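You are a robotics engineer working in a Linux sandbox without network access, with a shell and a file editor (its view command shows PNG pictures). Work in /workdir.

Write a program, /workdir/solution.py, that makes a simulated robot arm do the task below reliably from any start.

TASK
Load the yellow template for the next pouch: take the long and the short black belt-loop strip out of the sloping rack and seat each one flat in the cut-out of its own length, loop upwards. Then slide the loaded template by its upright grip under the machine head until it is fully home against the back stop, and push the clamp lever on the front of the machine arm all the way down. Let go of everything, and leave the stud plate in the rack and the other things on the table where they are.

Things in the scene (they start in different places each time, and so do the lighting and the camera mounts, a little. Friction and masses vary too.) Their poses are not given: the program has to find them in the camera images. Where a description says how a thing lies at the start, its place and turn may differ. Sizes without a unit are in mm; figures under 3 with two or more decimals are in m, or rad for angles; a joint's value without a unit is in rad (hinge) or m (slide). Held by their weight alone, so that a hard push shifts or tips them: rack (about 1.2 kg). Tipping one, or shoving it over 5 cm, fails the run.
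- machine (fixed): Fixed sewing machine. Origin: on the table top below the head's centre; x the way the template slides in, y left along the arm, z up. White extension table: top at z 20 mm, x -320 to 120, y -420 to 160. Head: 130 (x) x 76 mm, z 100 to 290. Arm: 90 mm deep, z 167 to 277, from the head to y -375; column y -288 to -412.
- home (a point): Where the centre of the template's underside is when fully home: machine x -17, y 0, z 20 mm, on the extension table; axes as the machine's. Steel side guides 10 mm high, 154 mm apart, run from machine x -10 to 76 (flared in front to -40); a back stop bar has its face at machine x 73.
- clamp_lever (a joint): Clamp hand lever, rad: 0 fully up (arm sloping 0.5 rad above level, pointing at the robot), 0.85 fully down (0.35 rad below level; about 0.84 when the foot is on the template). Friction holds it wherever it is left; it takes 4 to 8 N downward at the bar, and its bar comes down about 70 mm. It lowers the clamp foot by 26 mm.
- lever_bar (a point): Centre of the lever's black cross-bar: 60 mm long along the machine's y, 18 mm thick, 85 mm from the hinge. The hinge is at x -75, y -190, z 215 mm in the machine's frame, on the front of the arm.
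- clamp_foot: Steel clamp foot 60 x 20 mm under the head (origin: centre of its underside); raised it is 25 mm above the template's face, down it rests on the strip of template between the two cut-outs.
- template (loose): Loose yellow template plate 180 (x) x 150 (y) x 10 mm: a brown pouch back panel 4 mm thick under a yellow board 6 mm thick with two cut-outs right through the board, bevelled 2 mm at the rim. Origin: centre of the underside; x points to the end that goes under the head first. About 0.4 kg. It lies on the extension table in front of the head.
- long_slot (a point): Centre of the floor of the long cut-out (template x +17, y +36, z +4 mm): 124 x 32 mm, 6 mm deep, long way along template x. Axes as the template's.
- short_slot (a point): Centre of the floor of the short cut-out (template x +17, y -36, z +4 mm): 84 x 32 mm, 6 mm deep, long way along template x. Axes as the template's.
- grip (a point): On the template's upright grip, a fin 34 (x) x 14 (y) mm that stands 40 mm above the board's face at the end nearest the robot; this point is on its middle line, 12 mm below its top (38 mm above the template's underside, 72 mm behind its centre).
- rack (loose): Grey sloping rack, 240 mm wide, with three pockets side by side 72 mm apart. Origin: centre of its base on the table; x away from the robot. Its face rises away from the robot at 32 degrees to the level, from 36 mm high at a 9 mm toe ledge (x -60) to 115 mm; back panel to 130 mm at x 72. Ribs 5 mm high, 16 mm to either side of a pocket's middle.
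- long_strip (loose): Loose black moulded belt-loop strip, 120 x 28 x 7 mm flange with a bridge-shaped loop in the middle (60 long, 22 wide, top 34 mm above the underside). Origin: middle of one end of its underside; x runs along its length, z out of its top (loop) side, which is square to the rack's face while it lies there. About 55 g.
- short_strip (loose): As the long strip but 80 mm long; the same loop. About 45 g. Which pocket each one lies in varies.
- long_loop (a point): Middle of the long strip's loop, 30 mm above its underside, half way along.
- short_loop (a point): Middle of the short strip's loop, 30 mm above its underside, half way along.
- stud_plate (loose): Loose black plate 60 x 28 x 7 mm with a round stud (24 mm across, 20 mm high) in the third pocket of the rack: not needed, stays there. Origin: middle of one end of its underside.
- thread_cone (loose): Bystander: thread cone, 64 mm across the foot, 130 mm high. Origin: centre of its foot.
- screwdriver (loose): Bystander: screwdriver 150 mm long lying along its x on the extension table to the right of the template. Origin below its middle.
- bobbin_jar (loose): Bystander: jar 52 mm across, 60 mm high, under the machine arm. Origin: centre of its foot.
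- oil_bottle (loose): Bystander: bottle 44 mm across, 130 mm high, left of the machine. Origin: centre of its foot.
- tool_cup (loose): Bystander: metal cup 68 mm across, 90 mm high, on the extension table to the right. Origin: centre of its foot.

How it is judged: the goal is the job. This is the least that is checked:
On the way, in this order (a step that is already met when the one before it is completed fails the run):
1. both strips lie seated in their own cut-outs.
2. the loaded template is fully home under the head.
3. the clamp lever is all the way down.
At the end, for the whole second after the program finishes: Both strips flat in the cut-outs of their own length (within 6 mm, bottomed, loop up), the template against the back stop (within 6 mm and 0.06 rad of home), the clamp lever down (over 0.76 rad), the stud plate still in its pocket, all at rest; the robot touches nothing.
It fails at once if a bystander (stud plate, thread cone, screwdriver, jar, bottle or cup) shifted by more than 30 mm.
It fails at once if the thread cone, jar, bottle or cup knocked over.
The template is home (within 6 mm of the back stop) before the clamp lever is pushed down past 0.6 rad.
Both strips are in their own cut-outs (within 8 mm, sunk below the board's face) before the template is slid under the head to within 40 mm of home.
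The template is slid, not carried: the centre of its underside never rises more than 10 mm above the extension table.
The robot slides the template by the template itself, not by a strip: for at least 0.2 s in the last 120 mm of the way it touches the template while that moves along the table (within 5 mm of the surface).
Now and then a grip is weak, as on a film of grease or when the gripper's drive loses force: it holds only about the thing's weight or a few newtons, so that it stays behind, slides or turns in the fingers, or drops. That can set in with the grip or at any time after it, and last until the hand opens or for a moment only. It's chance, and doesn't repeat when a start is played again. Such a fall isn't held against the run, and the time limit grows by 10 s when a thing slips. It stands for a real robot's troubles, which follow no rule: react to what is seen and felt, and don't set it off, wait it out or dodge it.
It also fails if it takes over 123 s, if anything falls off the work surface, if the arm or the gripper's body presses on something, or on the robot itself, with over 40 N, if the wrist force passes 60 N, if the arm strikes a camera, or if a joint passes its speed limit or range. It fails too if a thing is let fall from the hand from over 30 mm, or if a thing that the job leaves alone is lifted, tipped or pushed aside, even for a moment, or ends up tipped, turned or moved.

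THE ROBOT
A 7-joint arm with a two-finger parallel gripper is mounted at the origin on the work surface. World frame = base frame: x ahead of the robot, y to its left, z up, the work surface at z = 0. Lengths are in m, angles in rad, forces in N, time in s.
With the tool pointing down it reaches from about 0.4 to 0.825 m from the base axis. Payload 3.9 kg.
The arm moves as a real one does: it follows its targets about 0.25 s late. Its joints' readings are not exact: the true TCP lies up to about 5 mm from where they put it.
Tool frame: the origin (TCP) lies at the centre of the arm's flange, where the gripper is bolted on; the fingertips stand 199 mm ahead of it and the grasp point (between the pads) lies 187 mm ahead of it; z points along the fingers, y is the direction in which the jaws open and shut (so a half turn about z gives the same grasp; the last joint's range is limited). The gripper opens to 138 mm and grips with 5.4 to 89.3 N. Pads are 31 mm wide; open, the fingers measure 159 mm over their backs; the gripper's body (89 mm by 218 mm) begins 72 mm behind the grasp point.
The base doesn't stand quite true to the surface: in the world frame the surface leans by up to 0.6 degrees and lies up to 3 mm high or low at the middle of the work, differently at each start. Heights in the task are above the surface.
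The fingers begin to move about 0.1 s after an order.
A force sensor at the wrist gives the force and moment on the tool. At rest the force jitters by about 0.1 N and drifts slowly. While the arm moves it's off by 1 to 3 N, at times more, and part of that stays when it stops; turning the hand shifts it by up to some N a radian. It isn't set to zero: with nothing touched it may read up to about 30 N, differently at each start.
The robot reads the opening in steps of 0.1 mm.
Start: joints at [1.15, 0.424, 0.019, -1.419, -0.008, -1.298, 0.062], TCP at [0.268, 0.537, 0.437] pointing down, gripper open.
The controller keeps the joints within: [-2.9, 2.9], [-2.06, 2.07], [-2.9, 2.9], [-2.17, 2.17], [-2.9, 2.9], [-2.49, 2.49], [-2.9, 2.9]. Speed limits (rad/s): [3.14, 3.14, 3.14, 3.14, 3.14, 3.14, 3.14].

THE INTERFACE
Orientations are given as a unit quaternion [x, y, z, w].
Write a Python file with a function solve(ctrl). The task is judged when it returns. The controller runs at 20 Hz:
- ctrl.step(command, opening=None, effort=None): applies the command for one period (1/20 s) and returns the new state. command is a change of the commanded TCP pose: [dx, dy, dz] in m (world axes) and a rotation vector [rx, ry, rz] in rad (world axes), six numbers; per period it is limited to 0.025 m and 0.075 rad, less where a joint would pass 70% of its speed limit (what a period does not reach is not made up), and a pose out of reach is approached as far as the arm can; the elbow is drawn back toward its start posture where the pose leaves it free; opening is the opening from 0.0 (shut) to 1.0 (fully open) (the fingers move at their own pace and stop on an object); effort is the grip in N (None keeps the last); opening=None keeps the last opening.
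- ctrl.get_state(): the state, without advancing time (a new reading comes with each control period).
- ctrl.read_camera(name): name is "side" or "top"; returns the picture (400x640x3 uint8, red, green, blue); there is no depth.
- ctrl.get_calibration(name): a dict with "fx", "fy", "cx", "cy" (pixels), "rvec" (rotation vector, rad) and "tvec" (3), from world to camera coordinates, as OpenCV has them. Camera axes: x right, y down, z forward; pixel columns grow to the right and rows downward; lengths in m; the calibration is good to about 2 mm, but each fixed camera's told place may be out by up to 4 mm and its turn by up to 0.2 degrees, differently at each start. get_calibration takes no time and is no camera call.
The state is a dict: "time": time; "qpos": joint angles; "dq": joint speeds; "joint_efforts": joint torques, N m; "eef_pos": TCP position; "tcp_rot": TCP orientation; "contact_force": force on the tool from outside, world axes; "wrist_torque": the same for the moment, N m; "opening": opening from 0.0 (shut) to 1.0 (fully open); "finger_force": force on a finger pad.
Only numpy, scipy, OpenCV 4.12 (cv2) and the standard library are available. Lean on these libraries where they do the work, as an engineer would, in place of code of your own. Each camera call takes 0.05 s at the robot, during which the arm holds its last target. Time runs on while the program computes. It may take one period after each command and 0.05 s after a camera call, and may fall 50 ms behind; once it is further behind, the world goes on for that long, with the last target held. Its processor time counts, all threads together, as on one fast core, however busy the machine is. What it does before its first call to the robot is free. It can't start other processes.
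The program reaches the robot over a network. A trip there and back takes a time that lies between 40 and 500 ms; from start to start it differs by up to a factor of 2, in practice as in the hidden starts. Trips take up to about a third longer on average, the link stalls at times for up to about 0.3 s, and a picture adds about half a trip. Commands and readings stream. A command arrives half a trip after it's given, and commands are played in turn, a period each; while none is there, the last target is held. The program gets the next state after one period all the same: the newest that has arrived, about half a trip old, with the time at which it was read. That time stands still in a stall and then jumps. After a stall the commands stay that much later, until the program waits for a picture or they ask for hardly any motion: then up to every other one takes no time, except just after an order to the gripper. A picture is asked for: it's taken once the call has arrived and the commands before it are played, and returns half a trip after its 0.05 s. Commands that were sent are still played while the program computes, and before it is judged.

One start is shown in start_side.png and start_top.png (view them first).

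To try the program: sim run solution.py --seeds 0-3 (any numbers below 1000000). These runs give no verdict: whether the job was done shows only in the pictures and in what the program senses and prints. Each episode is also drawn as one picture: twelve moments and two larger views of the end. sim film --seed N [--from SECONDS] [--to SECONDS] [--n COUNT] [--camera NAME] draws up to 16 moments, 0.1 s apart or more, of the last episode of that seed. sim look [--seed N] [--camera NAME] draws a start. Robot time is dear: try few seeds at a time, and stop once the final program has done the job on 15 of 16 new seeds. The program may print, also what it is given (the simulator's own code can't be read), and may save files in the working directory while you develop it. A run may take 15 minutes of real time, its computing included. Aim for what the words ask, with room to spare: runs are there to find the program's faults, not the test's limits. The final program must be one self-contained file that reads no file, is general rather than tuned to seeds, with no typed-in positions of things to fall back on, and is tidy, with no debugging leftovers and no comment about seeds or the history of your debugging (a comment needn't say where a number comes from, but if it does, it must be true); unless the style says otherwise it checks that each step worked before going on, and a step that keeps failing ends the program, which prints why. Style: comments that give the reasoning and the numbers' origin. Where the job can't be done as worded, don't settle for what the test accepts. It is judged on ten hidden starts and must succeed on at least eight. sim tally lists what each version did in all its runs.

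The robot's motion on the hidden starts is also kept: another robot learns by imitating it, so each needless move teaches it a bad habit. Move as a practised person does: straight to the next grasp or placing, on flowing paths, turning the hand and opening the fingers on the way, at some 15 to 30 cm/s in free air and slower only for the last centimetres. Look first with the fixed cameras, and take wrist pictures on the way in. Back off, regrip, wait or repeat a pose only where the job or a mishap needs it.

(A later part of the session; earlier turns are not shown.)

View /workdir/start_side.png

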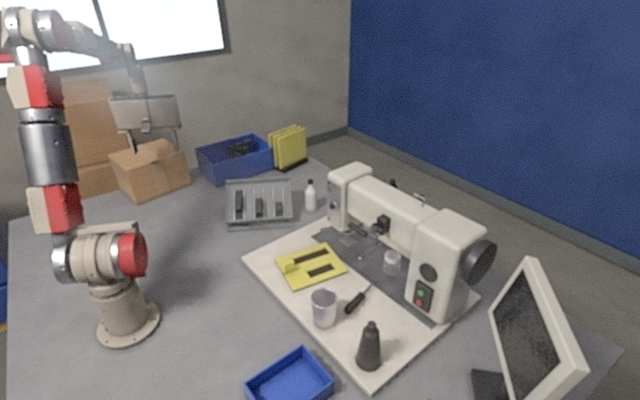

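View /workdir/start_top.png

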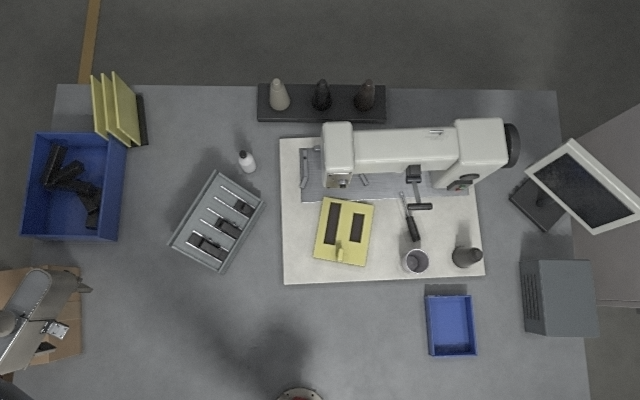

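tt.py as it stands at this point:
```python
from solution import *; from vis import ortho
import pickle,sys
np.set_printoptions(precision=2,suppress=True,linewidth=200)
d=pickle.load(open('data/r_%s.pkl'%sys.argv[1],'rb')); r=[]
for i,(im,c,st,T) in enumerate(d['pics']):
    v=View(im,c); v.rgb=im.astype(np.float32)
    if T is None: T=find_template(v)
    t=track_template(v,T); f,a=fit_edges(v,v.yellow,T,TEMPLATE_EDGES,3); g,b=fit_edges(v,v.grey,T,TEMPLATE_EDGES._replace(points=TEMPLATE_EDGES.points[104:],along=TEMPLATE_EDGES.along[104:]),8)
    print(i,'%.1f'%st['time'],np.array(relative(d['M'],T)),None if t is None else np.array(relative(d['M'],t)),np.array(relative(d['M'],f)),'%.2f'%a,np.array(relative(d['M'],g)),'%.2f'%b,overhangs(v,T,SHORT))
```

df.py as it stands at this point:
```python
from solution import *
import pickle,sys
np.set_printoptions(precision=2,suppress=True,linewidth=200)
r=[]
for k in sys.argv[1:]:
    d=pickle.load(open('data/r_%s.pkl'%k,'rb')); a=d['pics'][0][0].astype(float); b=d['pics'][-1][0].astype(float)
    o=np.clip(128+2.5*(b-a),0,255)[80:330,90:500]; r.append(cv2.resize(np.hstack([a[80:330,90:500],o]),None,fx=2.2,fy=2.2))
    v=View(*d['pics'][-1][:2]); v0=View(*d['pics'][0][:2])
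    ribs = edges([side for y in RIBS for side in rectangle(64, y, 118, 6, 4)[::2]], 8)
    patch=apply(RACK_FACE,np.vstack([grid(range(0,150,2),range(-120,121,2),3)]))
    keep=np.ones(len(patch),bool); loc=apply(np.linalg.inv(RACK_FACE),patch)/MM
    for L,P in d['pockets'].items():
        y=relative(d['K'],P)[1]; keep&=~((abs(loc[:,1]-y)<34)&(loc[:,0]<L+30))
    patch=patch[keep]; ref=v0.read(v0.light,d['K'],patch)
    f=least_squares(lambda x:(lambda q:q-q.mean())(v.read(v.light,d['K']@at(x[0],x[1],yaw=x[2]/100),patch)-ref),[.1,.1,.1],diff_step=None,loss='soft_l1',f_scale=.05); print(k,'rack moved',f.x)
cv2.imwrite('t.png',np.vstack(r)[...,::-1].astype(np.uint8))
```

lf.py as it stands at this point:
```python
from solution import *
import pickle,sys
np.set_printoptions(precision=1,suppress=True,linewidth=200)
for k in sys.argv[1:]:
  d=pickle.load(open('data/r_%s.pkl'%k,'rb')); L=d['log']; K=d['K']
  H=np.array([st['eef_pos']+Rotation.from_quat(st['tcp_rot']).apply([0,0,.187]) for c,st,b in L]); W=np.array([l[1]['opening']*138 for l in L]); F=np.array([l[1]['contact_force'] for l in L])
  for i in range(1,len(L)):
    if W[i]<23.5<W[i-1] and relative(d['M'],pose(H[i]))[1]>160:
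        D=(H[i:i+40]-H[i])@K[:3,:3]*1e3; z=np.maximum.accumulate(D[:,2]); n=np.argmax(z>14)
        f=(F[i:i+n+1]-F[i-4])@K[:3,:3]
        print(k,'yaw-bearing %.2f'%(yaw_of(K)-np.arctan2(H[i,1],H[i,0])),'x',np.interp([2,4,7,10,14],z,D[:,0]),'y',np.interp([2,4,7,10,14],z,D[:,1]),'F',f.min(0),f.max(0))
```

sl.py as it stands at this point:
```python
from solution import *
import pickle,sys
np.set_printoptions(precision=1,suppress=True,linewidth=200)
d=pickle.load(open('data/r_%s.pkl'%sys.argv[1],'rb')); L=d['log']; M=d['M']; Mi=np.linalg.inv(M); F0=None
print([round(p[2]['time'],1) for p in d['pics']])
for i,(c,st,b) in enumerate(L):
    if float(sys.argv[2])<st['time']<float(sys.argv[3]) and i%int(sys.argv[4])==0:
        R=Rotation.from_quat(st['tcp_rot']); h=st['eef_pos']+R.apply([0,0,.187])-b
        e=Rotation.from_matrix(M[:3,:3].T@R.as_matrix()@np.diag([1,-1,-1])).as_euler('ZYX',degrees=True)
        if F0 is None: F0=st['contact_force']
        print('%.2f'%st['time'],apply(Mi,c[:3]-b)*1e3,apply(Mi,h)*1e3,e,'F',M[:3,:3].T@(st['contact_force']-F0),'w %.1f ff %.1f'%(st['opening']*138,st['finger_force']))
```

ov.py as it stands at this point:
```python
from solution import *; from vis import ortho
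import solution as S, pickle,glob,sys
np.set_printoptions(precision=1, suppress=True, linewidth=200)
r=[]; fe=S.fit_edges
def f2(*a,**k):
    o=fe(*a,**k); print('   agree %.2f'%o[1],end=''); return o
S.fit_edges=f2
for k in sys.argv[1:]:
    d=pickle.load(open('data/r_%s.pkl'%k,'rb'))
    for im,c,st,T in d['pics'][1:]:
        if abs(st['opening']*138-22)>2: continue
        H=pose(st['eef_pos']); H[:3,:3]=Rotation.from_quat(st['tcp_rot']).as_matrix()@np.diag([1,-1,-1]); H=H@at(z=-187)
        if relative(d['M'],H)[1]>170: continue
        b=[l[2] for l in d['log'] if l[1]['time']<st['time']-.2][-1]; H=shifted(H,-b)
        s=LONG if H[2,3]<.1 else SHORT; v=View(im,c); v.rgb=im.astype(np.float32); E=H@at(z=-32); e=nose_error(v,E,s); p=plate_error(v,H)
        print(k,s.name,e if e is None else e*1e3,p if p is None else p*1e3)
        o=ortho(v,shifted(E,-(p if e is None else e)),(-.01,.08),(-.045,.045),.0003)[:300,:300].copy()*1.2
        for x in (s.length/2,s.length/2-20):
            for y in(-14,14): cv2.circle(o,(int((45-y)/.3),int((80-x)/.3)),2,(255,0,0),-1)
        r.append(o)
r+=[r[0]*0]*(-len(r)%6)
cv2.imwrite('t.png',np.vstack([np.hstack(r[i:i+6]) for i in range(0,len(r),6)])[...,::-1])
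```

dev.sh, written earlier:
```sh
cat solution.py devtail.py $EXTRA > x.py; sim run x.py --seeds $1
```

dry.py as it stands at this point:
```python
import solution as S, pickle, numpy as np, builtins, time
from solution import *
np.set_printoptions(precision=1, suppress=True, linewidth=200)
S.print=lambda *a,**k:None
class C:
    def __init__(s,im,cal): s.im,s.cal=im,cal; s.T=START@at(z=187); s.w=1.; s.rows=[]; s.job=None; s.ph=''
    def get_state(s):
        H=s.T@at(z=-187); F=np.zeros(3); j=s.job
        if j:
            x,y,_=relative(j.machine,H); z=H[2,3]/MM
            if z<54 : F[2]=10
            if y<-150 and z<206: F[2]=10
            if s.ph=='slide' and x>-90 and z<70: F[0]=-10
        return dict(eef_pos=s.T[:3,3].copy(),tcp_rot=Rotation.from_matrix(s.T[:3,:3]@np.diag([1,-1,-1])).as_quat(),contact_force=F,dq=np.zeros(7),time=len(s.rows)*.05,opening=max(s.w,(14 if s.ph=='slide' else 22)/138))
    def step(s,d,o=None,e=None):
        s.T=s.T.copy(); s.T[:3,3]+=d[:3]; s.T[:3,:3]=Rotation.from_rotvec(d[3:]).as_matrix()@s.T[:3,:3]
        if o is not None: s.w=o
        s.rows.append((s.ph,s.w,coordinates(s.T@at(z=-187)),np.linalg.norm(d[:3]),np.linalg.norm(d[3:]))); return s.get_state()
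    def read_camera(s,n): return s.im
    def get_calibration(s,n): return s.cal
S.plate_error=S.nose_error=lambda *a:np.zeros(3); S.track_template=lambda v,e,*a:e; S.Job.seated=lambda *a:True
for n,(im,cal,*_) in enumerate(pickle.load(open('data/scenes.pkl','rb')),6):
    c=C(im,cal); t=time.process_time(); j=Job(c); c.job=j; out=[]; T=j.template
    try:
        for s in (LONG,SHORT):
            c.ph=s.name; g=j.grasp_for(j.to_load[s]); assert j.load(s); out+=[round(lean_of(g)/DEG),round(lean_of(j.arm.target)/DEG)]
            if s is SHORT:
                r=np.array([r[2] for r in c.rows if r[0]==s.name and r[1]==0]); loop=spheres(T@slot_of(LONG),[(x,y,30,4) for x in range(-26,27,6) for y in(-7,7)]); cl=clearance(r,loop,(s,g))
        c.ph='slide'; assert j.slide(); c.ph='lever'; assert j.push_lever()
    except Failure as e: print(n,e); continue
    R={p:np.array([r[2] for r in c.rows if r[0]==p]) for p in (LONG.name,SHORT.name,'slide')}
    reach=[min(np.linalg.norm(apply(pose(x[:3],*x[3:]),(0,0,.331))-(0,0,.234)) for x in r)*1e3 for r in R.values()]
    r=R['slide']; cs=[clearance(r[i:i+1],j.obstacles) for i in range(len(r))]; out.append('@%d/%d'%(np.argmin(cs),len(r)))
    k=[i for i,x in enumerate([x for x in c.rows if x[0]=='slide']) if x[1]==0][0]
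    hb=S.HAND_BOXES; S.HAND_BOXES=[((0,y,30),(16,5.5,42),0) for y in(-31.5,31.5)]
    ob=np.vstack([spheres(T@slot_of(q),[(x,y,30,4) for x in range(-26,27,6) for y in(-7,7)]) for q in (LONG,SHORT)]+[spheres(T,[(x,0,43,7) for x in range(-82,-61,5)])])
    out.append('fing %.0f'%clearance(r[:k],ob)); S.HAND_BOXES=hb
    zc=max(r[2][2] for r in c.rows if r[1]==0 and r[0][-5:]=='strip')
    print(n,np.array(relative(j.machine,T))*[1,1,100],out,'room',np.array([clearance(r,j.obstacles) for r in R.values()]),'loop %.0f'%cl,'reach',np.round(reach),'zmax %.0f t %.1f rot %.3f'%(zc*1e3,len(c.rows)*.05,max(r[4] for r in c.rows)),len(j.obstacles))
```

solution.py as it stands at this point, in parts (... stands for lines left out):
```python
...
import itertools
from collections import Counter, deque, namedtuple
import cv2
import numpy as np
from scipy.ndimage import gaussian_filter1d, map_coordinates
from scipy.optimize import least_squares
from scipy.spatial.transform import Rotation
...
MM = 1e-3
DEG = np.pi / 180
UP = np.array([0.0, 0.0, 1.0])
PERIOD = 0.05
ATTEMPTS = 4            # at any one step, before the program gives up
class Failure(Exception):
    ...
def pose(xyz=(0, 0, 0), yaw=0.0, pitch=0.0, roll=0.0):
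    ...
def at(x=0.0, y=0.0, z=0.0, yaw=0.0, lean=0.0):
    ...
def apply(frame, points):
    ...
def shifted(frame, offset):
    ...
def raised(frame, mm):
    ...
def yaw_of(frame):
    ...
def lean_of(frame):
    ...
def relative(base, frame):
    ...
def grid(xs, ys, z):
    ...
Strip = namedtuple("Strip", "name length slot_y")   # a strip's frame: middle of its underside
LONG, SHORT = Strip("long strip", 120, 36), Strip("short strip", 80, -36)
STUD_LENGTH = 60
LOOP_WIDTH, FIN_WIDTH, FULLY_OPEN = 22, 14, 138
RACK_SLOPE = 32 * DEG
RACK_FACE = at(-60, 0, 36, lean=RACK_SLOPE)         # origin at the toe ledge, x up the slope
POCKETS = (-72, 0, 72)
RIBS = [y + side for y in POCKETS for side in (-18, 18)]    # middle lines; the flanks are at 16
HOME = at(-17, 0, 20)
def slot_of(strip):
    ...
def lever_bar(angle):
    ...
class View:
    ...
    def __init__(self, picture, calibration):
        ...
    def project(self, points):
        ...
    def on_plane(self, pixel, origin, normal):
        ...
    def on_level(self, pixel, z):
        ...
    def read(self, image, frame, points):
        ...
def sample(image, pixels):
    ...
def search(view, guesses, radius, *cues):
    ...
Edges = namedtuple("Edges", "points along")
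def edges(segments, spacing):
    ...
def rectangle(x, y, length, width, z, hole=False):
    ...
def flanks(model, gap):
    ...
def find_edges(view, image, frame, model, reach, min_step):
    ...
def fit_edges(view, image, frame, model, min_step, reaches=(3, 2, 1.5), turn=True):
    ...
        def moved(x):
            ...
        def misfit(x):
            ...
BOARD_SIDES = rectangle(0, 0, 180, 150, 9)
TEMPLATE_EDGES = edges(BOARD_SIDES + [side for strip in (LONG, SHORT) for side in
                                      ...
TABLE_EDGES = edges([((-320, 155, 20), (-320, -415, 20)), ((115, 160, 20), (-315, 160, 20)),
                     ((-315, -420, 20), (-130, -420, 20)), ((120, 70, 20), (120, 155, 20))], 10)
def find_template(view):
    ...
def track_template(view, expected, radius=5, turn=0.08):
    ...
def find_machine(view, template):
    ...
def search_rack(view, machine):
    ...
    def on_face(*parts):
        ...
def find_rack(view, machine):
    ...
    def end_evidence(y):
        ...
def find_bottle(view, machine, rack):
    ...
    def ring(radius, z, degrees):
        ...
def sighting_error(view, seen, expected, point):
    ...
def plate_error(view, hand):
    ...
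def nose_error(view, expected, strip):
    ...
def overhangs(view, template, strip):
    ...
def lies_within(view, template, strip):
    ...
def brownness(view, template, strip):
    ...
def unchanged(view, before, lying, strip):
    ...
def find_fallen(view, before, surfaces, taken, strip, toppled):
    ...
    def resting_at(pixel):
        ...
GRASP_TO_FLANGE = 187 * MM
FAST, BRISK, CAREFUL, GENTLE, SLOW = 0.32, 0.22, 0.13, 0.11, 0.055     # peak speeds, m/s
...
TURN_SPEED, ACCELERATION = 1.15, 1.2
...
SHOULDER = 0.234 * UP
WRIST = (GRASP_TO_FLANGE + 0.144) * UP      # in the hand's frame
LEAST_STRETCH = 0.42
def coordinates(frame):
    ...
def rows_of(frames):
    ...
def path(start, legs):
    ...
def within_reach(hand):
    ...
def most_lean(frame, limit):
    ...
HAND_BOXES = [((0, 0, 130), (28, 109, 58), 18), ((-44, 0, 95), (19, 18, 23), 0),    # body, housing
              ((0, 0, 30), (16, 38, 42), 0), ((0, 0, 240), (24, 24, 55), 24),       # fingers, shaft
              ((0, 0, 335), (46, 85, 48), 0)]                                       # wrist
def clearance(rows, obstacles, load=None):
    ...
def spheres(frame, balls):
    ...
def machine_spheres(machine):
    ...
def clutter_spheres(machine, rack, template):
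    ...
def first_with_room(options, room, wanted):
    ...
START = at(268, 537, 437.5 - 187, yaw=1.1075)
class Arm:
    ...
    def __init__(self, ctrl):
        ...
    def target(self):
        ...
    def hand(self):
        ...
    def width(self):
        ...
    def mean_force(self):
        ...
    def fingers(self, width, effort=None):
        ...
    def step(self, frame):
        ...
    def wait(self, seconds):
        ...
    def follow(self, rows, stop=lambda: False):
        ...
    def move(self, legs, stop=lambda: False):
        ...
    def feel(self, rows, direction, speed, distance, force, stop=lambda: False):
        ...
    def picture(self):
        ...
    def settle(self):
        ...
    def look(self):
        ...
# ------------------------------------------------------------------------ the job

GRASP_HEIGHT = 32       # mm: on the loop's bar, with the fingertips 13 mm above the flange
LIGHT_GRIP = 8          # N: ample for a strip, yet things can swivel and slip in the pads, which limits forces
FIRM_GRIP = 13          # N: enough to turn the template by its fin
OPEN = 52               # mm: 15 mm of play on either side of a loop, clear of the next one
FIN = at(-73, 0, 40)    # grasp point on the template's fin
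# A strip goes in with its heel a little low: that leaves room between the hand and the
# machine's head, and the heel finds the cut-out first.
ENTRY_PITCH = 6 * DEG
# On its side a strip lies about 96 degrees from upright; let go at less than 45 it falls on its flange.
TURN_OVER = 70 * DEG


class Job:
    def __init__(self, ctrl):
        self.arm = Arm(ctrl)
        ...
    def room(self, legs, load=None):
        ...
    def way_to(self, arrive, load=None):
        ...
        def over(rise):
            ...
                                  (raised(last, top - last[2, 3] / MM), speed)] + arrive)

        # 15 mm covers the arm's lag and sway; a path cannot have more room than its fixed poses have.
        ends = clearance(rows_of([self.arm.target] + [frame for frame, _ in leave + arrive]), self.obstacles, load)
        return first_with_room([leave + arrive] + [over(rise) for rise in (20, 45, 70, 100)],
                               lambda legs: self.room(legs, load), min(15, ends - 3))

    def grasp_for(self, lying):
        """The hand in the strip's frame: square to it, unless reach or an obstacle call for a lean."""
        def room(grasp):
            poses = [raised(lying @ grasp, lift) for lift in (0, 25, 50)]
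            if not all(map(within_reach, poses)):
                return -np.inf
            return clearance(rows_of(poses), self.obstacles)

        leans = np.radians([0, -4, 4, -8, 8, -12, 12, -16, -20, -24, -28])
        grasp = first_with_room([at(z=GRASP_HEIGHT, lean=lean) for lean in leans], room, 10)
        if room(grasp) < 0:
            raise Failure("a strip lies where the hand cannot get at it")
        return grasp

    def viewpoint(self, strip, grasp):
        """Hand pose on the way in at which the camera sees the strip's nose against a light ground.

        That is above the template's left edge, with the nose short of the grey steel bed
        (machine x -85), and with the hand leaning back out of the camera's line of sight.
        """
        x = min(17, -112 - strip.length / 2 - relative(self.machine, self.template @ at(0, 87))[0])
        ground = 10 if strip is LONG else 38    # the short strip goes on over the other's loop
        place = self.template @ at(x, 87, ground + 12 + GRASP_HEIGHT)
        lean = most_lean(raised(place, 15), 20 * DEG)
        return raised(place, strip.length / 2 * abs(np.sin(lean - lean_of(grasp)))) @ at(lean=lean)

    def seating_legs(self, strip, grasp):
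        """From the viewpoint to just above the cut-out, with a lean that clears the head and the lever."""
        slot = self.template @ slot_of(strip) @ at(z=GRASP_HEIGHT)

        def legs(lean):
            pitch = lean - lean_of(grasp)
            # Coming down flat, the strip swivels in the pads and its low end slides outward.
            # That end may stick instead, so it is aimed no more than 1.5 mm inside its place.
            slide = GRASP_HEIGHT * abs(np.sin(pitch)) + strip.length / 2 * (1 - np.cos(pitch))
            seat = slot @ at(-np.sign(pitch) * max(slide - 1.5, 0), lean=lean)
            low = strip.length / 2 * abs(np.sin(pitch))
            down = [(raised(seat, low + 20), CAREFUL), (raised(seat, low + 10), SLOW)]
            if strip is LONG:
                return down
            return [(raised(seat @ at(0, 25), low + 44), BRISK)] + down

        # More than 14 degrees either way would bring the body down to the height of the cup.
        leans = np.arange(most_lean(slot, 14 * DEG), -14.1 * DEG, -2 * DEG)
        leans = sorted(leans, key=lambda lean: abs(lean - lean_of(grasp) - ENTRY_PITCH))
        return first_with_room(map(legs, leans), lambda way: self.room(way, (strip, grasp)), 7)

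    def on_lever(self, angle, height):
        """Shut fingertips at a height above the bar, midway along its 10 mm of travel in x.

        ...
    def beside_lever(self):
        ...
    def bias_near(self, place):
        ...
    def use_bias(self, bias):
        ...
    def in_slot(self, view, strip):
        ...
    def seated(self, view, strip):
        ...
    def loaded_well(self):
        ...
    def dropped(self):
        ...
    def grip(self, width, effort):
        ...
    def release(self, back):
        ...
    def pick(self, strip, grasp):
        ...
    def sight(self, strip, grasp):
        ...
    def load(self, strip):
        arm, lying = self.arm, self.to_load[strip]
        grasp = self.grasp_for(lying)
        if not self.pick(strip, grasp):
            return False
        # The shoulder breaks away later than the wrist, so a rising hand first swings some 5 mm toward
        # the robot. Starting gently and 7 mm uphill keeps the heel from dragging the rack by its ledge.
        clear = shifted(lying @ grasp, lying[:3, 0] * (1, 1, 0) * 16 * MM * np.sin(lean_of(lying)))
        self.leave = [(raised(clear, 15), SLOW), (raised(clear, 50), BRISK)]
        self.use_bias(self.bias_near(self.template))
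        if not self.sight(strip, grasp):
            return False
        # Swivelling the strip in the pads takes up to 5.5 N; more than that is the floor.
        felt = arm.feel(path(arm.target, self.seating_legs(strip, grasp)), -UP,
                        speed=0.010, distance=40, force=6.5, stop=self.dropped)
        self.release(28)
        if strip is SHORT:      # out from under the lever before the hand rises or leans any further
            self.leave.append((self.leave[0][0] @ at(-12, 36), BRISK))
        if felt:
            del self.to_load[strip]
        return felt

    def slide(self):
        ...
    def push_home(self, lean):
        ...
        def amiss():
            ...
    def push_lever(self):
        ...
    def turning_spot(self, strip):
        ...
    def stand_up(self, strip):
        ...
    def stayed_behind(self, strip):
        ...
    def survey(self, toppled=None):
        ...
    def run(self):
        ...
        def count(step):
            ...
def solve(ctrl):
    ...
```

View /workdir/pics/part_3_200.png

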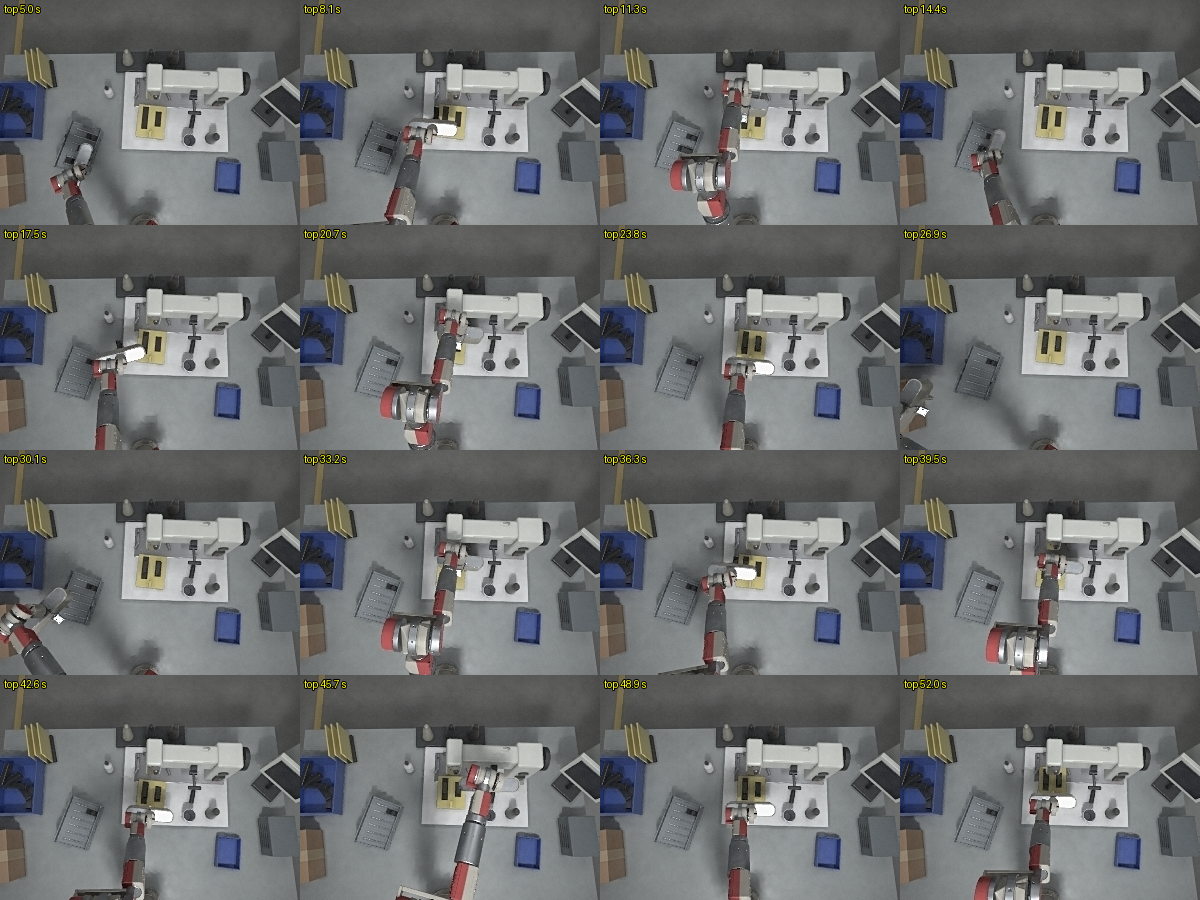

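```bash
cd /workdir && sh dev.sh 200 2>&1 | grep -v WARN | tee o.txt; I=$(grep -oP "^ +id \K\d+" o.txt); python3 tt.py $I | cut -c1-36,112-; python3 df.py $I; python3 lf.py $I; python3 sl.py $I 8 24 3 | cut -c1-120 | awk '($1>8.5&&$1<12.5) || $1>18.5'; python3 ov.py $I 2>&1 | grep -v WARN
```

View /workdir/t.png

```text
seed 200: ran (33.95 s, 0.37 s of it while the program computed)
  peaks (forces smoothed over 0.04 s; joint_speed as a share of its limit): {'wrist_N': 24.69, 'joint_speed': 0.41}
  printed:
    5.3 pick True w 22.4 
    11.2 load True w 22.0 
    14.5 loaded_well True w 52.0 
    15.3 pick True w 22.0 
    21.3 load True w 22.0 
    22.9 loaded_well True w 52.0 
    27.0 push_home True w 14.0 
    29.6 slide True w 0.4 
    32.1 push_lever True w 0.4 
    id 97093 t 32.1
seed 200 drawn, picture: /workdir/pics/film_44_200.png
1 run
0 0.3 [-165.47    3.49   -0.07] [-1607] 1.00 [-0.11 -0.62 -0.41  0.52]
1 3.7 [-165.47    3.49   -0.07] [-1607] 1.00 [-0.06 -0.64 -0.45  0.58]
2 9.0 [-165.47    3.49   -0.07] [-1607] 0.73 [ 0.02 -0.32 -0.19  0.19]
3 14.5 [-165.47    3.49   -0.07] [-1.07] 1.00 [ 0.09 -0.3  -0.13  0.83]
4 18.9 [-165.42    3.62   -0.07] [-1.06] 0.55 [ 0.23 -0.35 -0.53  0.81]
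5 22.9 [-165.42    3.62   -0.07] [-1.07] 0.96 [0.31 1.09 0.38 1.02]
6 29.6 [-164.69    3.79   -0.07] Nonn nan]
7 32.5 [-164.69    3.79   -0.07] Nonn nan]
97093 rack moved [ 0.6   1.17 -0.63]
97093 yaw-bearing 0.48 x [-0.1  0.2  1.1  2.4  3.9] y [1.1 1.6 2.4 3.3 4. ] F [-0.9 -2.6 -1.8] [1.1 0.4 0.8]
97093 yaw-bearing 0.62 x [0.7 2.2 3.4 4.3 5.3] y [0.6 0.6 0.6 0.8 1. ] F [-0.2 -1.2 -1.9] [1.8 0.2 3.5]
[0.3, 3.7, 9.0, 14.5, 18.9, 22.9, 29.6, 32.5]
9.06 [-173.6   82.9  109.2] [-171.9   83.3  108.9] [ -3.9 -20.1  -0.1] F [-1.2  0.1 -0.1] w 22.0 ff 8.0
9.20 [-171.4   79.1  106.9] [-171.6   83.5  109.9] [ -4.  -20.2  -0. ] F [-0.9 -0.   0.1] w 22.0 ff 8.0
9.36 [-165.1   68.1  100.2] [-172.2   83.3  109.8] [ -4.  -20.1   0. ] F [-1.5  0.2 -0.3] w 22.0 ff 8.0
9.50 [-156.9   53.7   91.5] [-176.6   82.5  107. ] [ -4. -19.   0.] F [-3.  -0.  -1.1] w 22.0 ff 8.0
9.66 [-150.5   42.5   84.8] [-173.5   81.6  105.1] [ -3.6 -15.2   0.2] F [-1.   0.7 -0.6] w 22.0 ff 8.0
9.80 [-148.2   38.5   79.3] [-166.5   72.    99. ] [-3.5 -8.6 -0. ] F [-2.8 -0.6  1.6] w 22.0 ff 8.0
9.96 [-148.2   38.4   72.1] [-157.6   58.8   91. ] [-3.6 -0.1 -0.1] F [-1.4 -0.4 -0.7] w 22.0 ff 8.0
10.11 [-148.2   38.4   70.3] [-149.6   43.    84.8] [-4.2  5.3 -0.1] F [-0.8  0.2  0.6] w 22.0 ff 8.0
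10.26 [-148.2   38.4   68.8] [-148.5   39.4   78.7] [-4.1  8.1  0. ] F [-1.5  0.2 -0.4] w 22.0 ff 8.0
10.41 [-148.2   38.4   67.3] [-148.4   38.3   73.8] [-4.1  9.3  0. ] F [-1.9  0.2 -0.4] w 22.0 ff 8.0
10.56 [-148.2   38.4   65.8] [-148.2   38.5   70.8] [-4.   9.7  0. ] F [-2.4  0.5 -0.1] w 22.0 ff 8.0
10.71 [-148.2   38.4   64.3] [-147.8   38.7   69.1] [-4.   9.9  0. ] F [-1.9  0.7 -0.1] w 22.0 ff 8.0
10.86 [-148.2   38.4   62.8] [-146.1   38.7   67.4] [-3.9  9.9  0. ] F [-2.2  0.5 -0.7] w 22.0 ff 8.0
11.01 [-148.2   38.4   61.3] [-145.4   38.4   65.2] [-3.9  9.8 -0. ] F [-0.2  0.5  2.4] w 22.0 ff 8.0
11.16 [-148.2   38.4   59.8] [-147.3   38.    62.2] [-4.  10.1 -0.1] F [-0.4  0.6  3.8] w 22.0 ff 8.0
11.31 [-145.9   46.5   63.3] [-146.    46.2   61.3] [-4.  10.1 -0.1] F [-0.9  0.6  6.4] w 22.0 ff 8.0
11.46 [-143.5   47.6   82.3] [-146.    46.1   61.3] [-4. 10. -0.] F [-1.8  0.9 11.2] w 22.0 ff 8.0
11.61 [-146.3   53.    88.6] [-146.9   46.6   58.9] [-4.  10.1 -0. ] F [-1.1  0.6  0.2] w 47.3 ff 0.0
11.76 [-154.1   64.3   90.7] [-149.5   46.1   65.9] [-3.9 10.4 -0.1] F [-2.6 -0.2  0.5] w 51.8 ff 0.0
11.91 [-166.3   82.    93.9] [-147.    48.5   79.3] [-3.2  9.8 -0. ] F [-0.9 -0.6 -0.1] w 52.0 ff 0.0
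12.06 [-182.6  105.7   98.3] [-145.8   54.3   89. ] [-1.5  8.7  0. ] F [0.1 0.2 0.6] w 52.0 ff 0.0
12.21 [-202.3  134.4  103.5] [-155.3   67.4   91.7] [2.  7.5 0. ] F [-1.4  0.2  0.3] w 52.0 ff 0.0
12.36 [-224.3  166.4  109.4] [-167.6   86.2   95.7] [7.  5.6 0.1] F [ 0.2  0.1 -0.4] w 52.0 ff 0.0
19.02 [-151.6   88.1  122.9] [-149.3   89.9  123.2] [ -3.9 -20.1  -0.1] F [-0.7  0.   0.5] w 22.0 ff 8.0
19.17 [-151.6   74.2  120.2] [-150.7   89.5  123.1] [ -3.9 -20.   -0. ] F [-1.3  0.6  0.1] w 22.0 ff 8.0
19.32 [-151.5   45.8  114.7] [-150.7   89.3  123.1] [ -3.9 -20.    0. ] F [-0.8  0.6  0.1] w 22.0 ff 8.0
19.48 [-151.4   15.   108.7] [-157.8   88.8  119.1] [ -3.3 -17.9  -0. ] F [-3.7  4.9 -1.9] w 22.0 ff 8.0
19.62 [-151.5   -7.   102.4] [-154.9   70.7  119.3] [ -3.3 -13.9  -0.2] F [-3.3  2.8  0.6] w 22.0 ff 8.0
19.77 [-152.3  -23.2   89.9] [-153.4   46.1  114.5] [-3.4 -7.6 -0.4] F [-2.2 -0.5  0.4] w 22.0 ff 8.0
19.92 [-153.   -32.7   78.7] [-152.4   19.   108.9] [-3.7 -1.  -0.2] F [-1.   0.4  1.4] w 22.0 ff 8.0
20.07 [-153.   -33.3   70.5] [-150.5   -9.9  100.7] [-4.2  3.  -0.3] F [-2.  -0.3  0.4] w 22.0 ff 8.0
20.23 [-153.   -33.3   68.2] [-152.2  -23.9   90. ] [-4.2  4.8 -0.1] F [-1.3 -1.  -0.5] w 22.0 ff 8.0
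20.38 [-153.   -33.3   66.7] [-153.5  -30.3   79.6] [-4.1  5.7  0. ] F [-2.   0.2 -0.6] w 22.0 ff 8.0
20.52 [-153.   -33.3   65.2] [-151.   -32.1   73.4] [-3.9  5.7  0. ] F [-1.4  0.8 -0.2] w 22.0 ff 8.0
20.68 [-153.   -33.3   63.7] [-149.2  -32.7   70.6] [-3.8  5.6  0. ] F [-1.   0.1  0.3] w 22.0 ff 8.0
20.82 [-153.   -33.3   62.2] [-151.2  -33.2   67.5] [-3.8  5.8  0. ] F [-1.7  0.2  0.2] w 22.0 ff 8.0
20.98 [-153.   -33.3   60.7] [-152.3  -33.2   65.1] [-3.9  5.9  0. ] F [-1.1  0.5 -0.2] w 22.0 ff 8.0
21.12 [-153.   -33.3   59.2] [-152.6  -33.3   63.8] [-3.9  6.   0. ] F [-1.8  0.8  4.8] w 22.0 ff 8.0
21.27 [-153.   -33.3   57.7] [-151.9  -33.6   62.9] [-3.9  5.9 -0. ] F [-1.3  0.8 11.3] w 22.0 ff 8.0
21.42 [-152.8  -33.1   61.2] [-152.3  -33.4   62.5] [-3.8  6.  -0.1] F [-1.2  0.6 16.4] w 22.0 ff 8.0
21.57 [-152.4  -28.4   80.4] [-152.1  -33.4   59.5] [-3.8  5.9 -0.1] F [-1.7  0.8  9.7] w 22.0 ff 8.0
21.73 [-168.3   -5.9   87.5] [-153.5  -33.3   57.7] [-3.9  6.1 -0. ] F [-1.8  0.4  1.2] w 47.3 ff 0.0
21.88 [-198.8    6.1   90.4] [-157.5  -32.4   60.8] [-4.   6.7 -0.1] F [-1.5 -0.7 -1.2] w 51.8 ff 0.0
22.01 [-229.4    8.1   93.1] [-155.6  -25.6   76.1] [-4.1  5.3 -0.1] F [ 2.  -1.3  1.1] w 52.0 ff 0.0
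22.17 [-243.2    9.    85.6] [-172.    -3.1   84.9] [-3.6  1.8  0. ] F [ 0.7  0.4 -0.3] w 52.0 ff 0.0
22.32 [-240.2    8.8   67.9] [-198.7   13.3   90.1] [-3.  -3.8  0.1] F [0.2 2.2 1. ] w 52.0 ff 0.0
22.48 [-238.3    8.7   60.1] [-226.7   15.2   90.3] [-3.  -9.2 -0. ] F [-3.1  1.1  0.8] w 52.0 ff 0.0
23.04 [-238.2    8.7   60. ] [-237.9   12.1   62.4] [ -3.5 -14.    0.1] F [-1.4  0.5  0.1] w 52.0 ff 0.0
23.19 [-238.2    8.7   60. ] [-238.2    9.7   60.7] [ -3.8 -14.    0. ] F [-1.5  0.6 -0.1] w 52.0 ff 0.0
23.32 [-238.2    8.7   60. ] [-238.3    8.2   60.1] [ -4. -14.   0.] F [-1.   0.8  0.1] w 52.0 ff 0.0
23.49 [-238.2    8.7   60. ] [-238.4    7.1   59.8] [ -4.1 -14.   -0. ] F [-1.4  0.6  0.2] w 52.0 ff 0.0
23.64 [-238.2    8.7   60. ] [-238.4    6.9   59.7] [ -4.1 -14.   -0. ] F [-1.2  0.6  0.4] w 44.4 ff 0.0
23.79 [-238.2    8.7   60. ] [-238.4    7.    59.7] [ -4.1 -14.    0. ] F [-1.   0.8 -0.5] w 14.0 ff 13.0
23.94 [-236.3    7.5   60. ] [-238.4    7.    59.7] [ -4.1 -14.    0. ] F [-1.3  0.6  0.6] w 14.0 ff 13.0
   agree 0.61   agree 0.7197093 short strip None [5.3 6.6 0. ]
   agree 1.00   agree 0.6197093 short strip [-5.2  0.6  0. ] [3.4 0.1 0. ]
```

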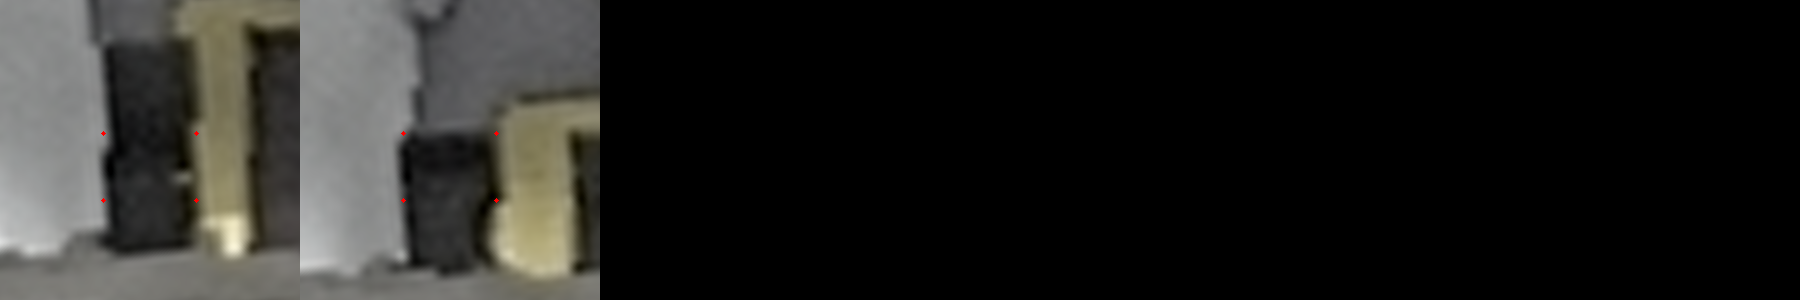

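```bash
cd /workdir && cp solution.py v15.py && python3 - <<'E'
s=open('solution.py').read()
def rep(a,b):
    global s
    assert s.count(a)==1,(s.count(a),a); s=s.replace(a,b)
rep('''# A strip goes in with its heel a little low: that leaves room between the hand and the
# machine's head, and the heel finds the cut-out first.
ENTRY_PITCH = 6 * DEG
''','''# A strip goes in heel first. As it then swivels flat in the pads, the heel slides about 8 mm back,
# or as far as the cut-out's end. That widens the lengthwise play from 2 to 5 mm either way.
ENTRY_PITCH = 12 * DEG
''')
a=s.index("    def grasp_for"); b=s.index("    def viewpoint")
s=s[:a]+'''    def seating_leans(self, strip):
        """Leans that the hand can take at a cut-out. More than 14 degrees would bring its body down to the cup."""
        slot = self.template @ slot_of(strip) @ at(z=GRASP_HEIGHT)
        return np.arange(most_lean(slot, 14 * DEG), -14.1 * DEG, -2 * DEG)

    def grasp_for(self, strip):
        """The hand in the strip's frame, leaning so that the strip will enter at ENTRY_PITCH if it can."""
        lying, slot = self.to_load[strip], self.template @ slot_of(strip) @ at(z=GRASP_HEIGHT)

        def room(hand):
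            poses = [raised(hand, lift) for lift in (0, 25, 50)]
            return clearance(rows_of(poses), self.obstacles) if all(map(within_reach, poses)) else -np.inf

        # The greatest lean at the cut-out is the nearest to the viewpoint's, so the sighting holds best.
        at_slot = first_with_room(self.seating_leans(strip), lambda lean: room(slot @ at(lean=lean)), 9)
        wanted = min(at_slot - ENTRY_PITCH, 0)
        leans = sorted(np.radians(range(-26, 13, 2)), key=lambda lean: abs(lean - wanted))
        grasp = first_with_room([at(z=GRASP_HEIGHT, lean=lean) for lean in leans],
                                lambda grasp: room(lying @ grasp), 10)
        if room(lying @ grasp) < 0:
            raise Failure(f"the {strip.name} lies where the hand cannot get at it")
        return grasp

'''+s[b:]
rep("grasp = self.grasp_for(lying)","grasp = self.grasp_for(strip)")
rep('''            # Coming down flat, the strip swivels in the pads and its low end slides outward.
            # That end may stick instead, so it is aimed no more than 1.5 mm inside its place.
''','''            # The low end is aimed inside its place by half of its slide, less the 1.5 mm that the
            # arm gives before it slides at all. That leaves the same play at both ends.
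''')
rep("seat = slot @ at(-np.sign(pitch) * max(slide - 1.5, 0), lean=lean)","inside = max(slide - 1.5, 0) / 2\n            seat = slot @ at(np.sign(pitch) * (inside - slide), lean=lean)")
rep('''        # More than 14 degrees either way would bring the body down to the height of the cup.
        leans = np.arange(most_lean(slot, 14 * DEG), -14.1 * DEG, -2 * DEG)
        leans = sorted(leans, key=''','''        leans = sorted(self.seating_leans(strip), key=''')
open('solution.py','w').write(s)
E
sed -i 's/j.grasp_for(j.to_load\[s\])/j.grasp_for(s)/' dry.py; python3 dry.py 2>&1 | grep -v WARN > dry.txt; grep -v room dry.txt; sed -E "s/, '@[0-9\/]+'//" dry.txt | cut -c1-150
```

```text
6 [-184.    -3.6  -19. ] [0, 12, -4, 8, 'fing 11'] room [42.1 42.7 17.1] loop 13 reach [433. 428. 431.] zmax 143 t 25.9 rot 0.057 76
7 [-165.    13.   -24.8] [0, 12, 0, 12, 'fing 10'] room [55.2 53.6 17.1] loop 15 reach [483. 470. 435.] zmax 144 t 26.1 rot 0.057 76
8 [-156.5   24.6   12.9] [0, 12, 0, 12, 'fing 10'] room [38.1 14.7 17.1] loop 13 reach [479. 510. 449.] zmax 143 t 23.4 rot 0.057 76
9 [-174.9   -4.6   -5. ] [0, 12, -4, 8, 'fing 11'] room [61.6 20.2 17.1] loop 13 reach [443. 433. 431.] zmax 143 t 25.0 rot 0.055 76
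10 [-168.4  -20.9   18.9] [-6, 6, -20, -8, 'fing 11'] room [47.2 12.3 15.5] loop 13 reach [437. 517. 460.] zmax 144 t 24.4 rot 0.057 76
11 [-182.8   27.8  -21. ] [0, 12, 0, 12, 'fing 9'] room [75.2 73.8 17.1] loop 13 reach [449. 450. 433.] zmax 143 t 26.2 rot 0.057 76
12 [-174.6  -16.2  -21.4] [-2, 10, 0, 12, 'fing 10'] room [11.1 42.1 17.1] loop 14 reach [460. 432. 428.] zmax 144 t 26.5 rot 0.057 76
13 [-185.1   26.9  -27.6] [0, 12, 0, 12, 'fing 10'] room [40.7 21.  17.1] loop 14 reach [503. 509. 436.] zmax 179 t 28.2 rot 0.057 76
14 [-161.9    2.    12.1] [-2, 10, -10, 2, 'fing 12'] room [43.8 13.4 14. ] loop 13 reach [433. 430. 461.] zmax 141 t 23.9 rot 0.047 76
15 [-166.8  -20.    -8.6] [0, 12, -2, 10, 'fing 10'] room [52.5 10.2 17.1] loop 14 reach [470. 520. 442.] zmax 144 t 25.7 rot 0.057 76
16 [-165.3  -27.1   19.7] [0, 12, -20, -8, 'fing 12'] room [22.7 12.2 13. ] loop 13 reach [434. 443. 431.] zmax 143 t 25.6 rot 0.054 76
17 [-178.4   -7.8    6.6] [0, 12, 0, 12, 'fing 10'] room [45.9 18.  17.1] loop 13 reach [480. 468. 435.] zmax 143 t 26.2 rot 0.054 76
18 [-151.1    5.     4.5] [0, 12, 0, 12, 'fing 10'] room [37.3 16.7 17.1] loop 14 reach [441. 503. 461.] zmax 143 t 24.4 rot 0.057 76
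19 [-176.5   13.9    2.1] [0, 12, 0, 12, 'fing 10'] room [62.4 37.1 17.1] loop 13 reach [426. 473. 432.] zmax 144 t 24.2 rot 0.057 76
20 [-172.8  -25.4   27.1] [0, 12, -18, -6, 'fing 12'] room [51.2 10.8 12.7] loop 13 reach [431. 436. 430.] zmax 143 t 25.0 rot 0.048 76
21 [-162.6   29.   -21.3] [-10, 2, 0, 12, 'fing 10'] room [42.2 43.3 17.1] loop 15 reach [420. 422. 433.] zmax 144 t 27.1 rot 0.057 76
22 [-167.9   27.4   19.9] [0, 12, 0, 12, 'fing 10'] room [45.  38.2 17.1] loop 13 reach [436. 454. 433.] zmax 144 t 24.6 rot 0.042 76
23 [-163.8   22.8  -16. ] [0, 12, 0, 12, 'fing 10'] room [15.1 53.  17.1] loop 14 reach [508. 451. 459.] zmax 144 t 26.8 rot 0.057 76
24 [-166.3    3.4  -22.9] [-14, -2, -10, 2, 'fing 12'] room [32.9 23.4 17.1] loop 15 reach [426. 435. 432.] zmax 144 t 25.2 rot 0.057 76
25 [-187.8  -15.6   15.8] [0, 12, -26, -14, 'fing 10'] room [22.2 13.4 17.1] loop 12 reach [471. 486. 432.] zmax 190 t 25.5 rot 0.057 76
26 [-158.4    4.7  -18.8] [0, 12, 0, 12, 'fing 9'] room [46.9 26.  17.1] loop 15 reach [433. 445. 433.] zmax 143 t 25.3 rot 0.057 76
27 [-152.7   18.5  -16.5] [0, 12, -12, 0, 'fing 13'] room [43.5 26.1 17.1] loop 15 reach [434. 432. 467.] zmax 142 t 25.5 rot 0.057 76
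28 [-185.9   -8.6   25.3] [0, 12, -14, -2, 'fing 13'] room [67.8  8.8  9.5] loop 13 reach [448. 462. 430.] zmax 142 t 24.2 rot 0.057 76
29 [-181.2  -30.3   -6.4] [-2, 10, -14, 6, 'fing 11'] room [63.7 10.6 14. ] loop 14 reach [420. 426. 432.] zmax 143 t 26.1 rot 0.057 76
30 [-157.2   21.2  -21.7] [0, 12, 0, 12, 'fing 10'] room [49.2 15.1 17.1] loop 15 reach [451. 476. 432.] zmax 179 t 26.1 rot 0.057 76
31 [-162.9  -25.4  -18.2] [0, 12, 0, 12, 'fing 10'] room [35.2 23.9 17.1] loop 14 reach [462. 437. 440.] zmax 143 t 25.8 rot 0.057 76
32 [-160.7   27.6   10.3] [0, 12, 0, 12, 'fing 10'] room [43.  10.5 17.1] loop 13 reach [465. 496. 429.] zmax 143 t 24.1 rot 0.057 76
33 [-163.   -10.9    2.6] [-2, 10, -22, -10, 'fing 11'] room [47.2  9.  10.3] loop 13 reach [437. 501. 433.] zmax 142 t 23.8 rot 0.057 76
34 [-170.9   19.4   22.4] [0, 12, 0, 12, 'fing 9'] room [47.9 30.5 17.1] loop 13 reach [420. 436. 432.] zmax 144 t 24.4 rot 0.050 76
35 [-181.7  -32.3   23.4] [0, 12, -24, -12, 'fing 10'] room [55.7 11.4 11.4] loop 13 reach [437. 459. 430.] zmax 143 t 25.7 rot 0.057 76
36 [-161.1    0.3   21.8] [0, 12, 0, 12, 'fing 10'] room [43.1  9.9 11. ] loop 13 reach [452. 435. 431.] zmax 142 t 23.5 rot 0.057 76
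37 [-174.7   -3.8  -24. ] [0, 12, 0, 12, 'fing 10'] room [59.9 26.1 17.1] loop 14 reach [450. 486. 433.] zmax 154 t 25.2 rot 0.057 76
38 [-152.5  -27.6   -0.1] [0, 12, -20, -10, 'fing 11'] room [39.4 -0.7 -0.7] loop 14 reach [439. 464. 428.] zmax 141 t 25.4 rot 0.057 76
39 [-166.7   19.1  -15.3] [0, 12, 0, 12, 'fing 10'] room [57.  51.1 17.1] loop 14 reach [434. 465. 431.] zmax 144 t 25.5 rot 0.057 76
40 [-162.1   26.    -9. ] [0, 12, 0, 12, 'fing 10'] room [42.5 48.7 17.1] loop 14 reach [482. 440. 429.] zmax 143 t 25.2 rot 0.057 76
41 [-154.3  -10.4    6.5] [0, 12, -16, -4, 'fing 12'] room [40.9  7.   8.3] loop 14 reach [473. 499. 462.] zmax 143 t 24.8 rot 0.057 76
42 [-182.8   28.5   16.3] [-22, -10, -16, -4, 'fing 12'] room [22.2 22.2 17.1] loop 13 reach [438. 433. 440.] zmax 143 t 23.6 rot 0.057 76
43 [-163.   -19.1  -13.2] [0, 12, 0, 12, 'fing 10'] room [48.  14.6 17.1] loop 14 reach [422. 482. 444.] zmax 144 t 25.0 rot 0.057 76
44 [-181.3   21.6   -9. ] [0, 12, 0, 12, 'fing 9'] room [70.3 50.3 17.1] loop 13 reach [427. 431. 429.] zmax 143 t 25.2 rot 0.049 76
45 [-165.9   15.4    5.9] [0, 12, 0, 12, 'fing 10'] room [50.9 30.6 17.1] loop 13 reach [467. 492. 431.] zmax 143 t 24.0 rot 0.057 76
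46 [-152.5  -25.    15.7] [0, 12, -16, -4, 'fing 12'] room [40.5  8.2  9.2] loop 13 reach [469. 531. 483.] zmax 143 t 24.4 rot 0.046 76
47 [-148.9  -12.3   20.3] [0, 12, -10, 2, 'fing 12'] room [34.5  8.3  8.3] loop 13 reach [438. 515. 459.] zmax 144 t 24.8 rot 0.057 76
48 [-161.9   20.5    2. ] [-2, 10, -10, 2, 'fing 12'] room [45.5 31.7 17.1] loop 13 reach [428. 431. 430.] zmax 142 t 24.1 rot 0.057 76
49 [-162.7  -29.4   28. ] [0, 12, -14, -4, 'fing 14'] room [35.1  8.5 12. ] loop 13 reach [433. 433. 428.] zmax 234 t 26.5 rot 0.042 76
50 [-176.5    5.6    3.7] [0, 12, 0, 12, 'fing 10'] room [62.2 15.3 17.1] loop 13 reach [462. 484. 430.] zmax 142 t 23.7 rot 0.057 76
51 [-158.1  -16.4   12.9] [0, 12, -18, -6, 'fing 12'] room [44.8 10.8 13. ] loop 13 reach [427. 459. 446.] zmax 144 t 26.3 rot 0.050 76
52 [-167.1   28.   -27.3] [0, 12, -8, 4, 'fing 12'] room [61.1 49.2 17.1] loop 15 reach [462. 433. 432.] zmax 144 t 26.6 rot 0.057 76
53 [-183.1    8.3   10.5] [0, 12, 0, 12, 'fing 9'] room [31.5 29.8 17.1] loop 13 reach [434. 438. 433.] zmax 141 t 24.4 rot 0.056 76
54 [-184.1   -2.4  -20.7] [0, 12, -16, -4, 'fing 12'] room [70.2 13.1 13.2] loop 13 reach [440. 430. 429.] zmax 143 t 25.8 rot 0.057 76
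55 [-169.2   16.5   24.9] [0, 12, 0, 12, 'fing 10'] room [45.7 26.7 17.1] loop 13 reach [501. 488. 451.] zmax 140 t 23.2 rot 0.057 76
56 [-167.4  -14.9   -7.9] [0, 12, 0, 12, 'fing 10'] room [53.6 18.3 17.1] loop 14 reach [470. 503. 455.] zmax 143 t 25.3 rot 0.057 76
57 [-171.6  -21.1   12.8] [0, 12, -24, -12, 'fing 10'] room [55.5 12.4 14.4] loop 13 reach [474. 493. 434.] zmax 143 t 26.2 rot 0.057 76
58 [-156.4  -19.9  -20.1] [0, 12, -14, 6, 'fing 11'] room [40.1  9.  12.1] loop 16 reach [421. 424. 430.] zmax 143 t 26.5 rot 0.057 76
59 [-178.6  -22.2   27.2] [0, 12, -18, -6, 'fing 12'] room [63.4  8.9 11.3] loop 13 reach [420. 441. 432.] zmax 142 t 23.8 rot 0.057 76
60 [-156.3    3.9   26.9] [0, 12, 0, 12, 'fing 10'] room [36.1 10.6 12. ] loop 13 reach [479. 499. 467.] zmax 143 t 24.0 rot 0.057 76
61 [-171.1   30.2   25.2] [0, 12, 0, 12, 'fing 9'] room [44.8 40.3 17.1] loop 13 reach [438. 447. 430.] zmax 142 t 22.5 rot 0.057 76
62 [-161.7   26.8   20.8] [0, 12, 0, 12, 'fing 10'] room [38.7 36.1 17.1] loop 13 reach [482. 500. 440.] zmax 143 t 23.4 rot 0.057 76
63 [-178.   -22.2  -11.2] [0, 12, 0, 12, 'fing 9'] room [62.8 30.4 17.1] loop 13 reach [422. 420. 428.] zmax 144 t 25.8 rot 0.057 76
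64 [-152.7  -27.6    7.9] [0, 12, -18, -8, 'fing 11'] room [40.6  5.   5. ] loop 13 reach [444. 475. 445.] zmax 143 t 25.3 rot 0.057 76
65 [-150.3    3.1  -24.9] [0, 12, 0, 12, 'fing 10'] room [38.7 36.9 17.1] loop 16 reach [442. 463. 430.] zmax 143 t 25.2 rot 0.057 76
66 [-167.6   20.1   -3.1] [0, 12, -6, 6, 'fing 11'] room [55.2 33.7 17.1] loop 13 reach [462. 430. 438.] zmax 143 t 25.1 rot 0.057 76
67 [-164.3   -4.8   -7.9] [0, 12, -12, 4, 'fing 12'] room [51.4  9.4 10.7] loop 14 reach [432. 438. 433.] zmax 141 t 24.7 rot 0.057 76
68 [-150.6   10.8    1.9] [0, 12, 0, 12, 'fing 9'] room [19.2 22.9 13.6] loop 14 reach [430. 427. 426.] zmax 142 t 25.3 rot 0.054 73
69 [-169.7   19.    -3.7] [0, 12, 0, 12, 'fing 10'] room [57.4 42.1 17.1] loop 13 reach [478. 483. 436.] zmax 142 t 24.7 rot 0.057 76
70 [-159.6   -3.4  -28.1] [0, 12, 0, 12, 'fing 10'] room [45.5 43.8 17.1] loop 15 reach [473. 437. 451.] zmax 143 t 25.7 rot 0.057 76
71 [-179.4  -27.6  -16.3] [0, 12, 0, 12, 'fing 10'] room [62.1 35.9 17.1] loop 13 reach [474. 483. 431.] zmax 143 t 24.9 rot 0.057 76
72 [-159.1  -12.5  -24.6] [0, 12, 0, 12, 'fing 10'] room [43.4 28.4 17.1] loop 15 reach [439. 475. 434.] zmax 154 t 26.1 rot 0.057 76
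73 [-179.3  -26.6  -18.4] [0, 12, 0, 12, 'fing 10'] room [61.  38.6 17.1] loop 14 reach [465. 439. 434.] zmax 143 t 25.7 rot 0.055 76
74 [-164.2   -0.4   14.5] [0, 12, 0, 12, 'fing 10'] room [48.2 11.3 12.9] loop 13 reach [445. 475. 429.] zmax 143 t 23.8 rot 0.057 76
75 [-154.3   17.8   24.6] [0, 12, -4, 8, 'fing 11'] room [18.3 24.6 17.1] loop 13 reach [432. 428. 430.] zmax 165 t 24.2 rot 0.057 76
76 [-182.3  -16.    26.5] [0, 12, -18, -6, 'fing 12'] room [62.6 10.9 13. ] loop 13 reach [470. 483. 438.] zmax 143 t 25.8 rot 0.050 76
77 [-176.7   -5.2  -23. ] [0, 12, -2, 10, 'fing 10'] room [46.1 45.8 17.1] loop 14 reach [465. 436. 431.] zmax 144 t 26.4 rot 0.057 76
78 [-171.1    1.7   -9.1] [0, 12, 0, 12, 'fing 10'] room [58.6 34.9 17.1] loop 14 reach [463. 506. 440.] zmax 143 t 23.9 rot 0.057 76
79 [-182.8  -23.6   -6.9] [0, 12, 0, 12, 'fing 10'] room [68.2 29.1 17.1] loop 13 reach [424. 473. 431.] zmax 144 t 26.2 rot 0.056 76
```

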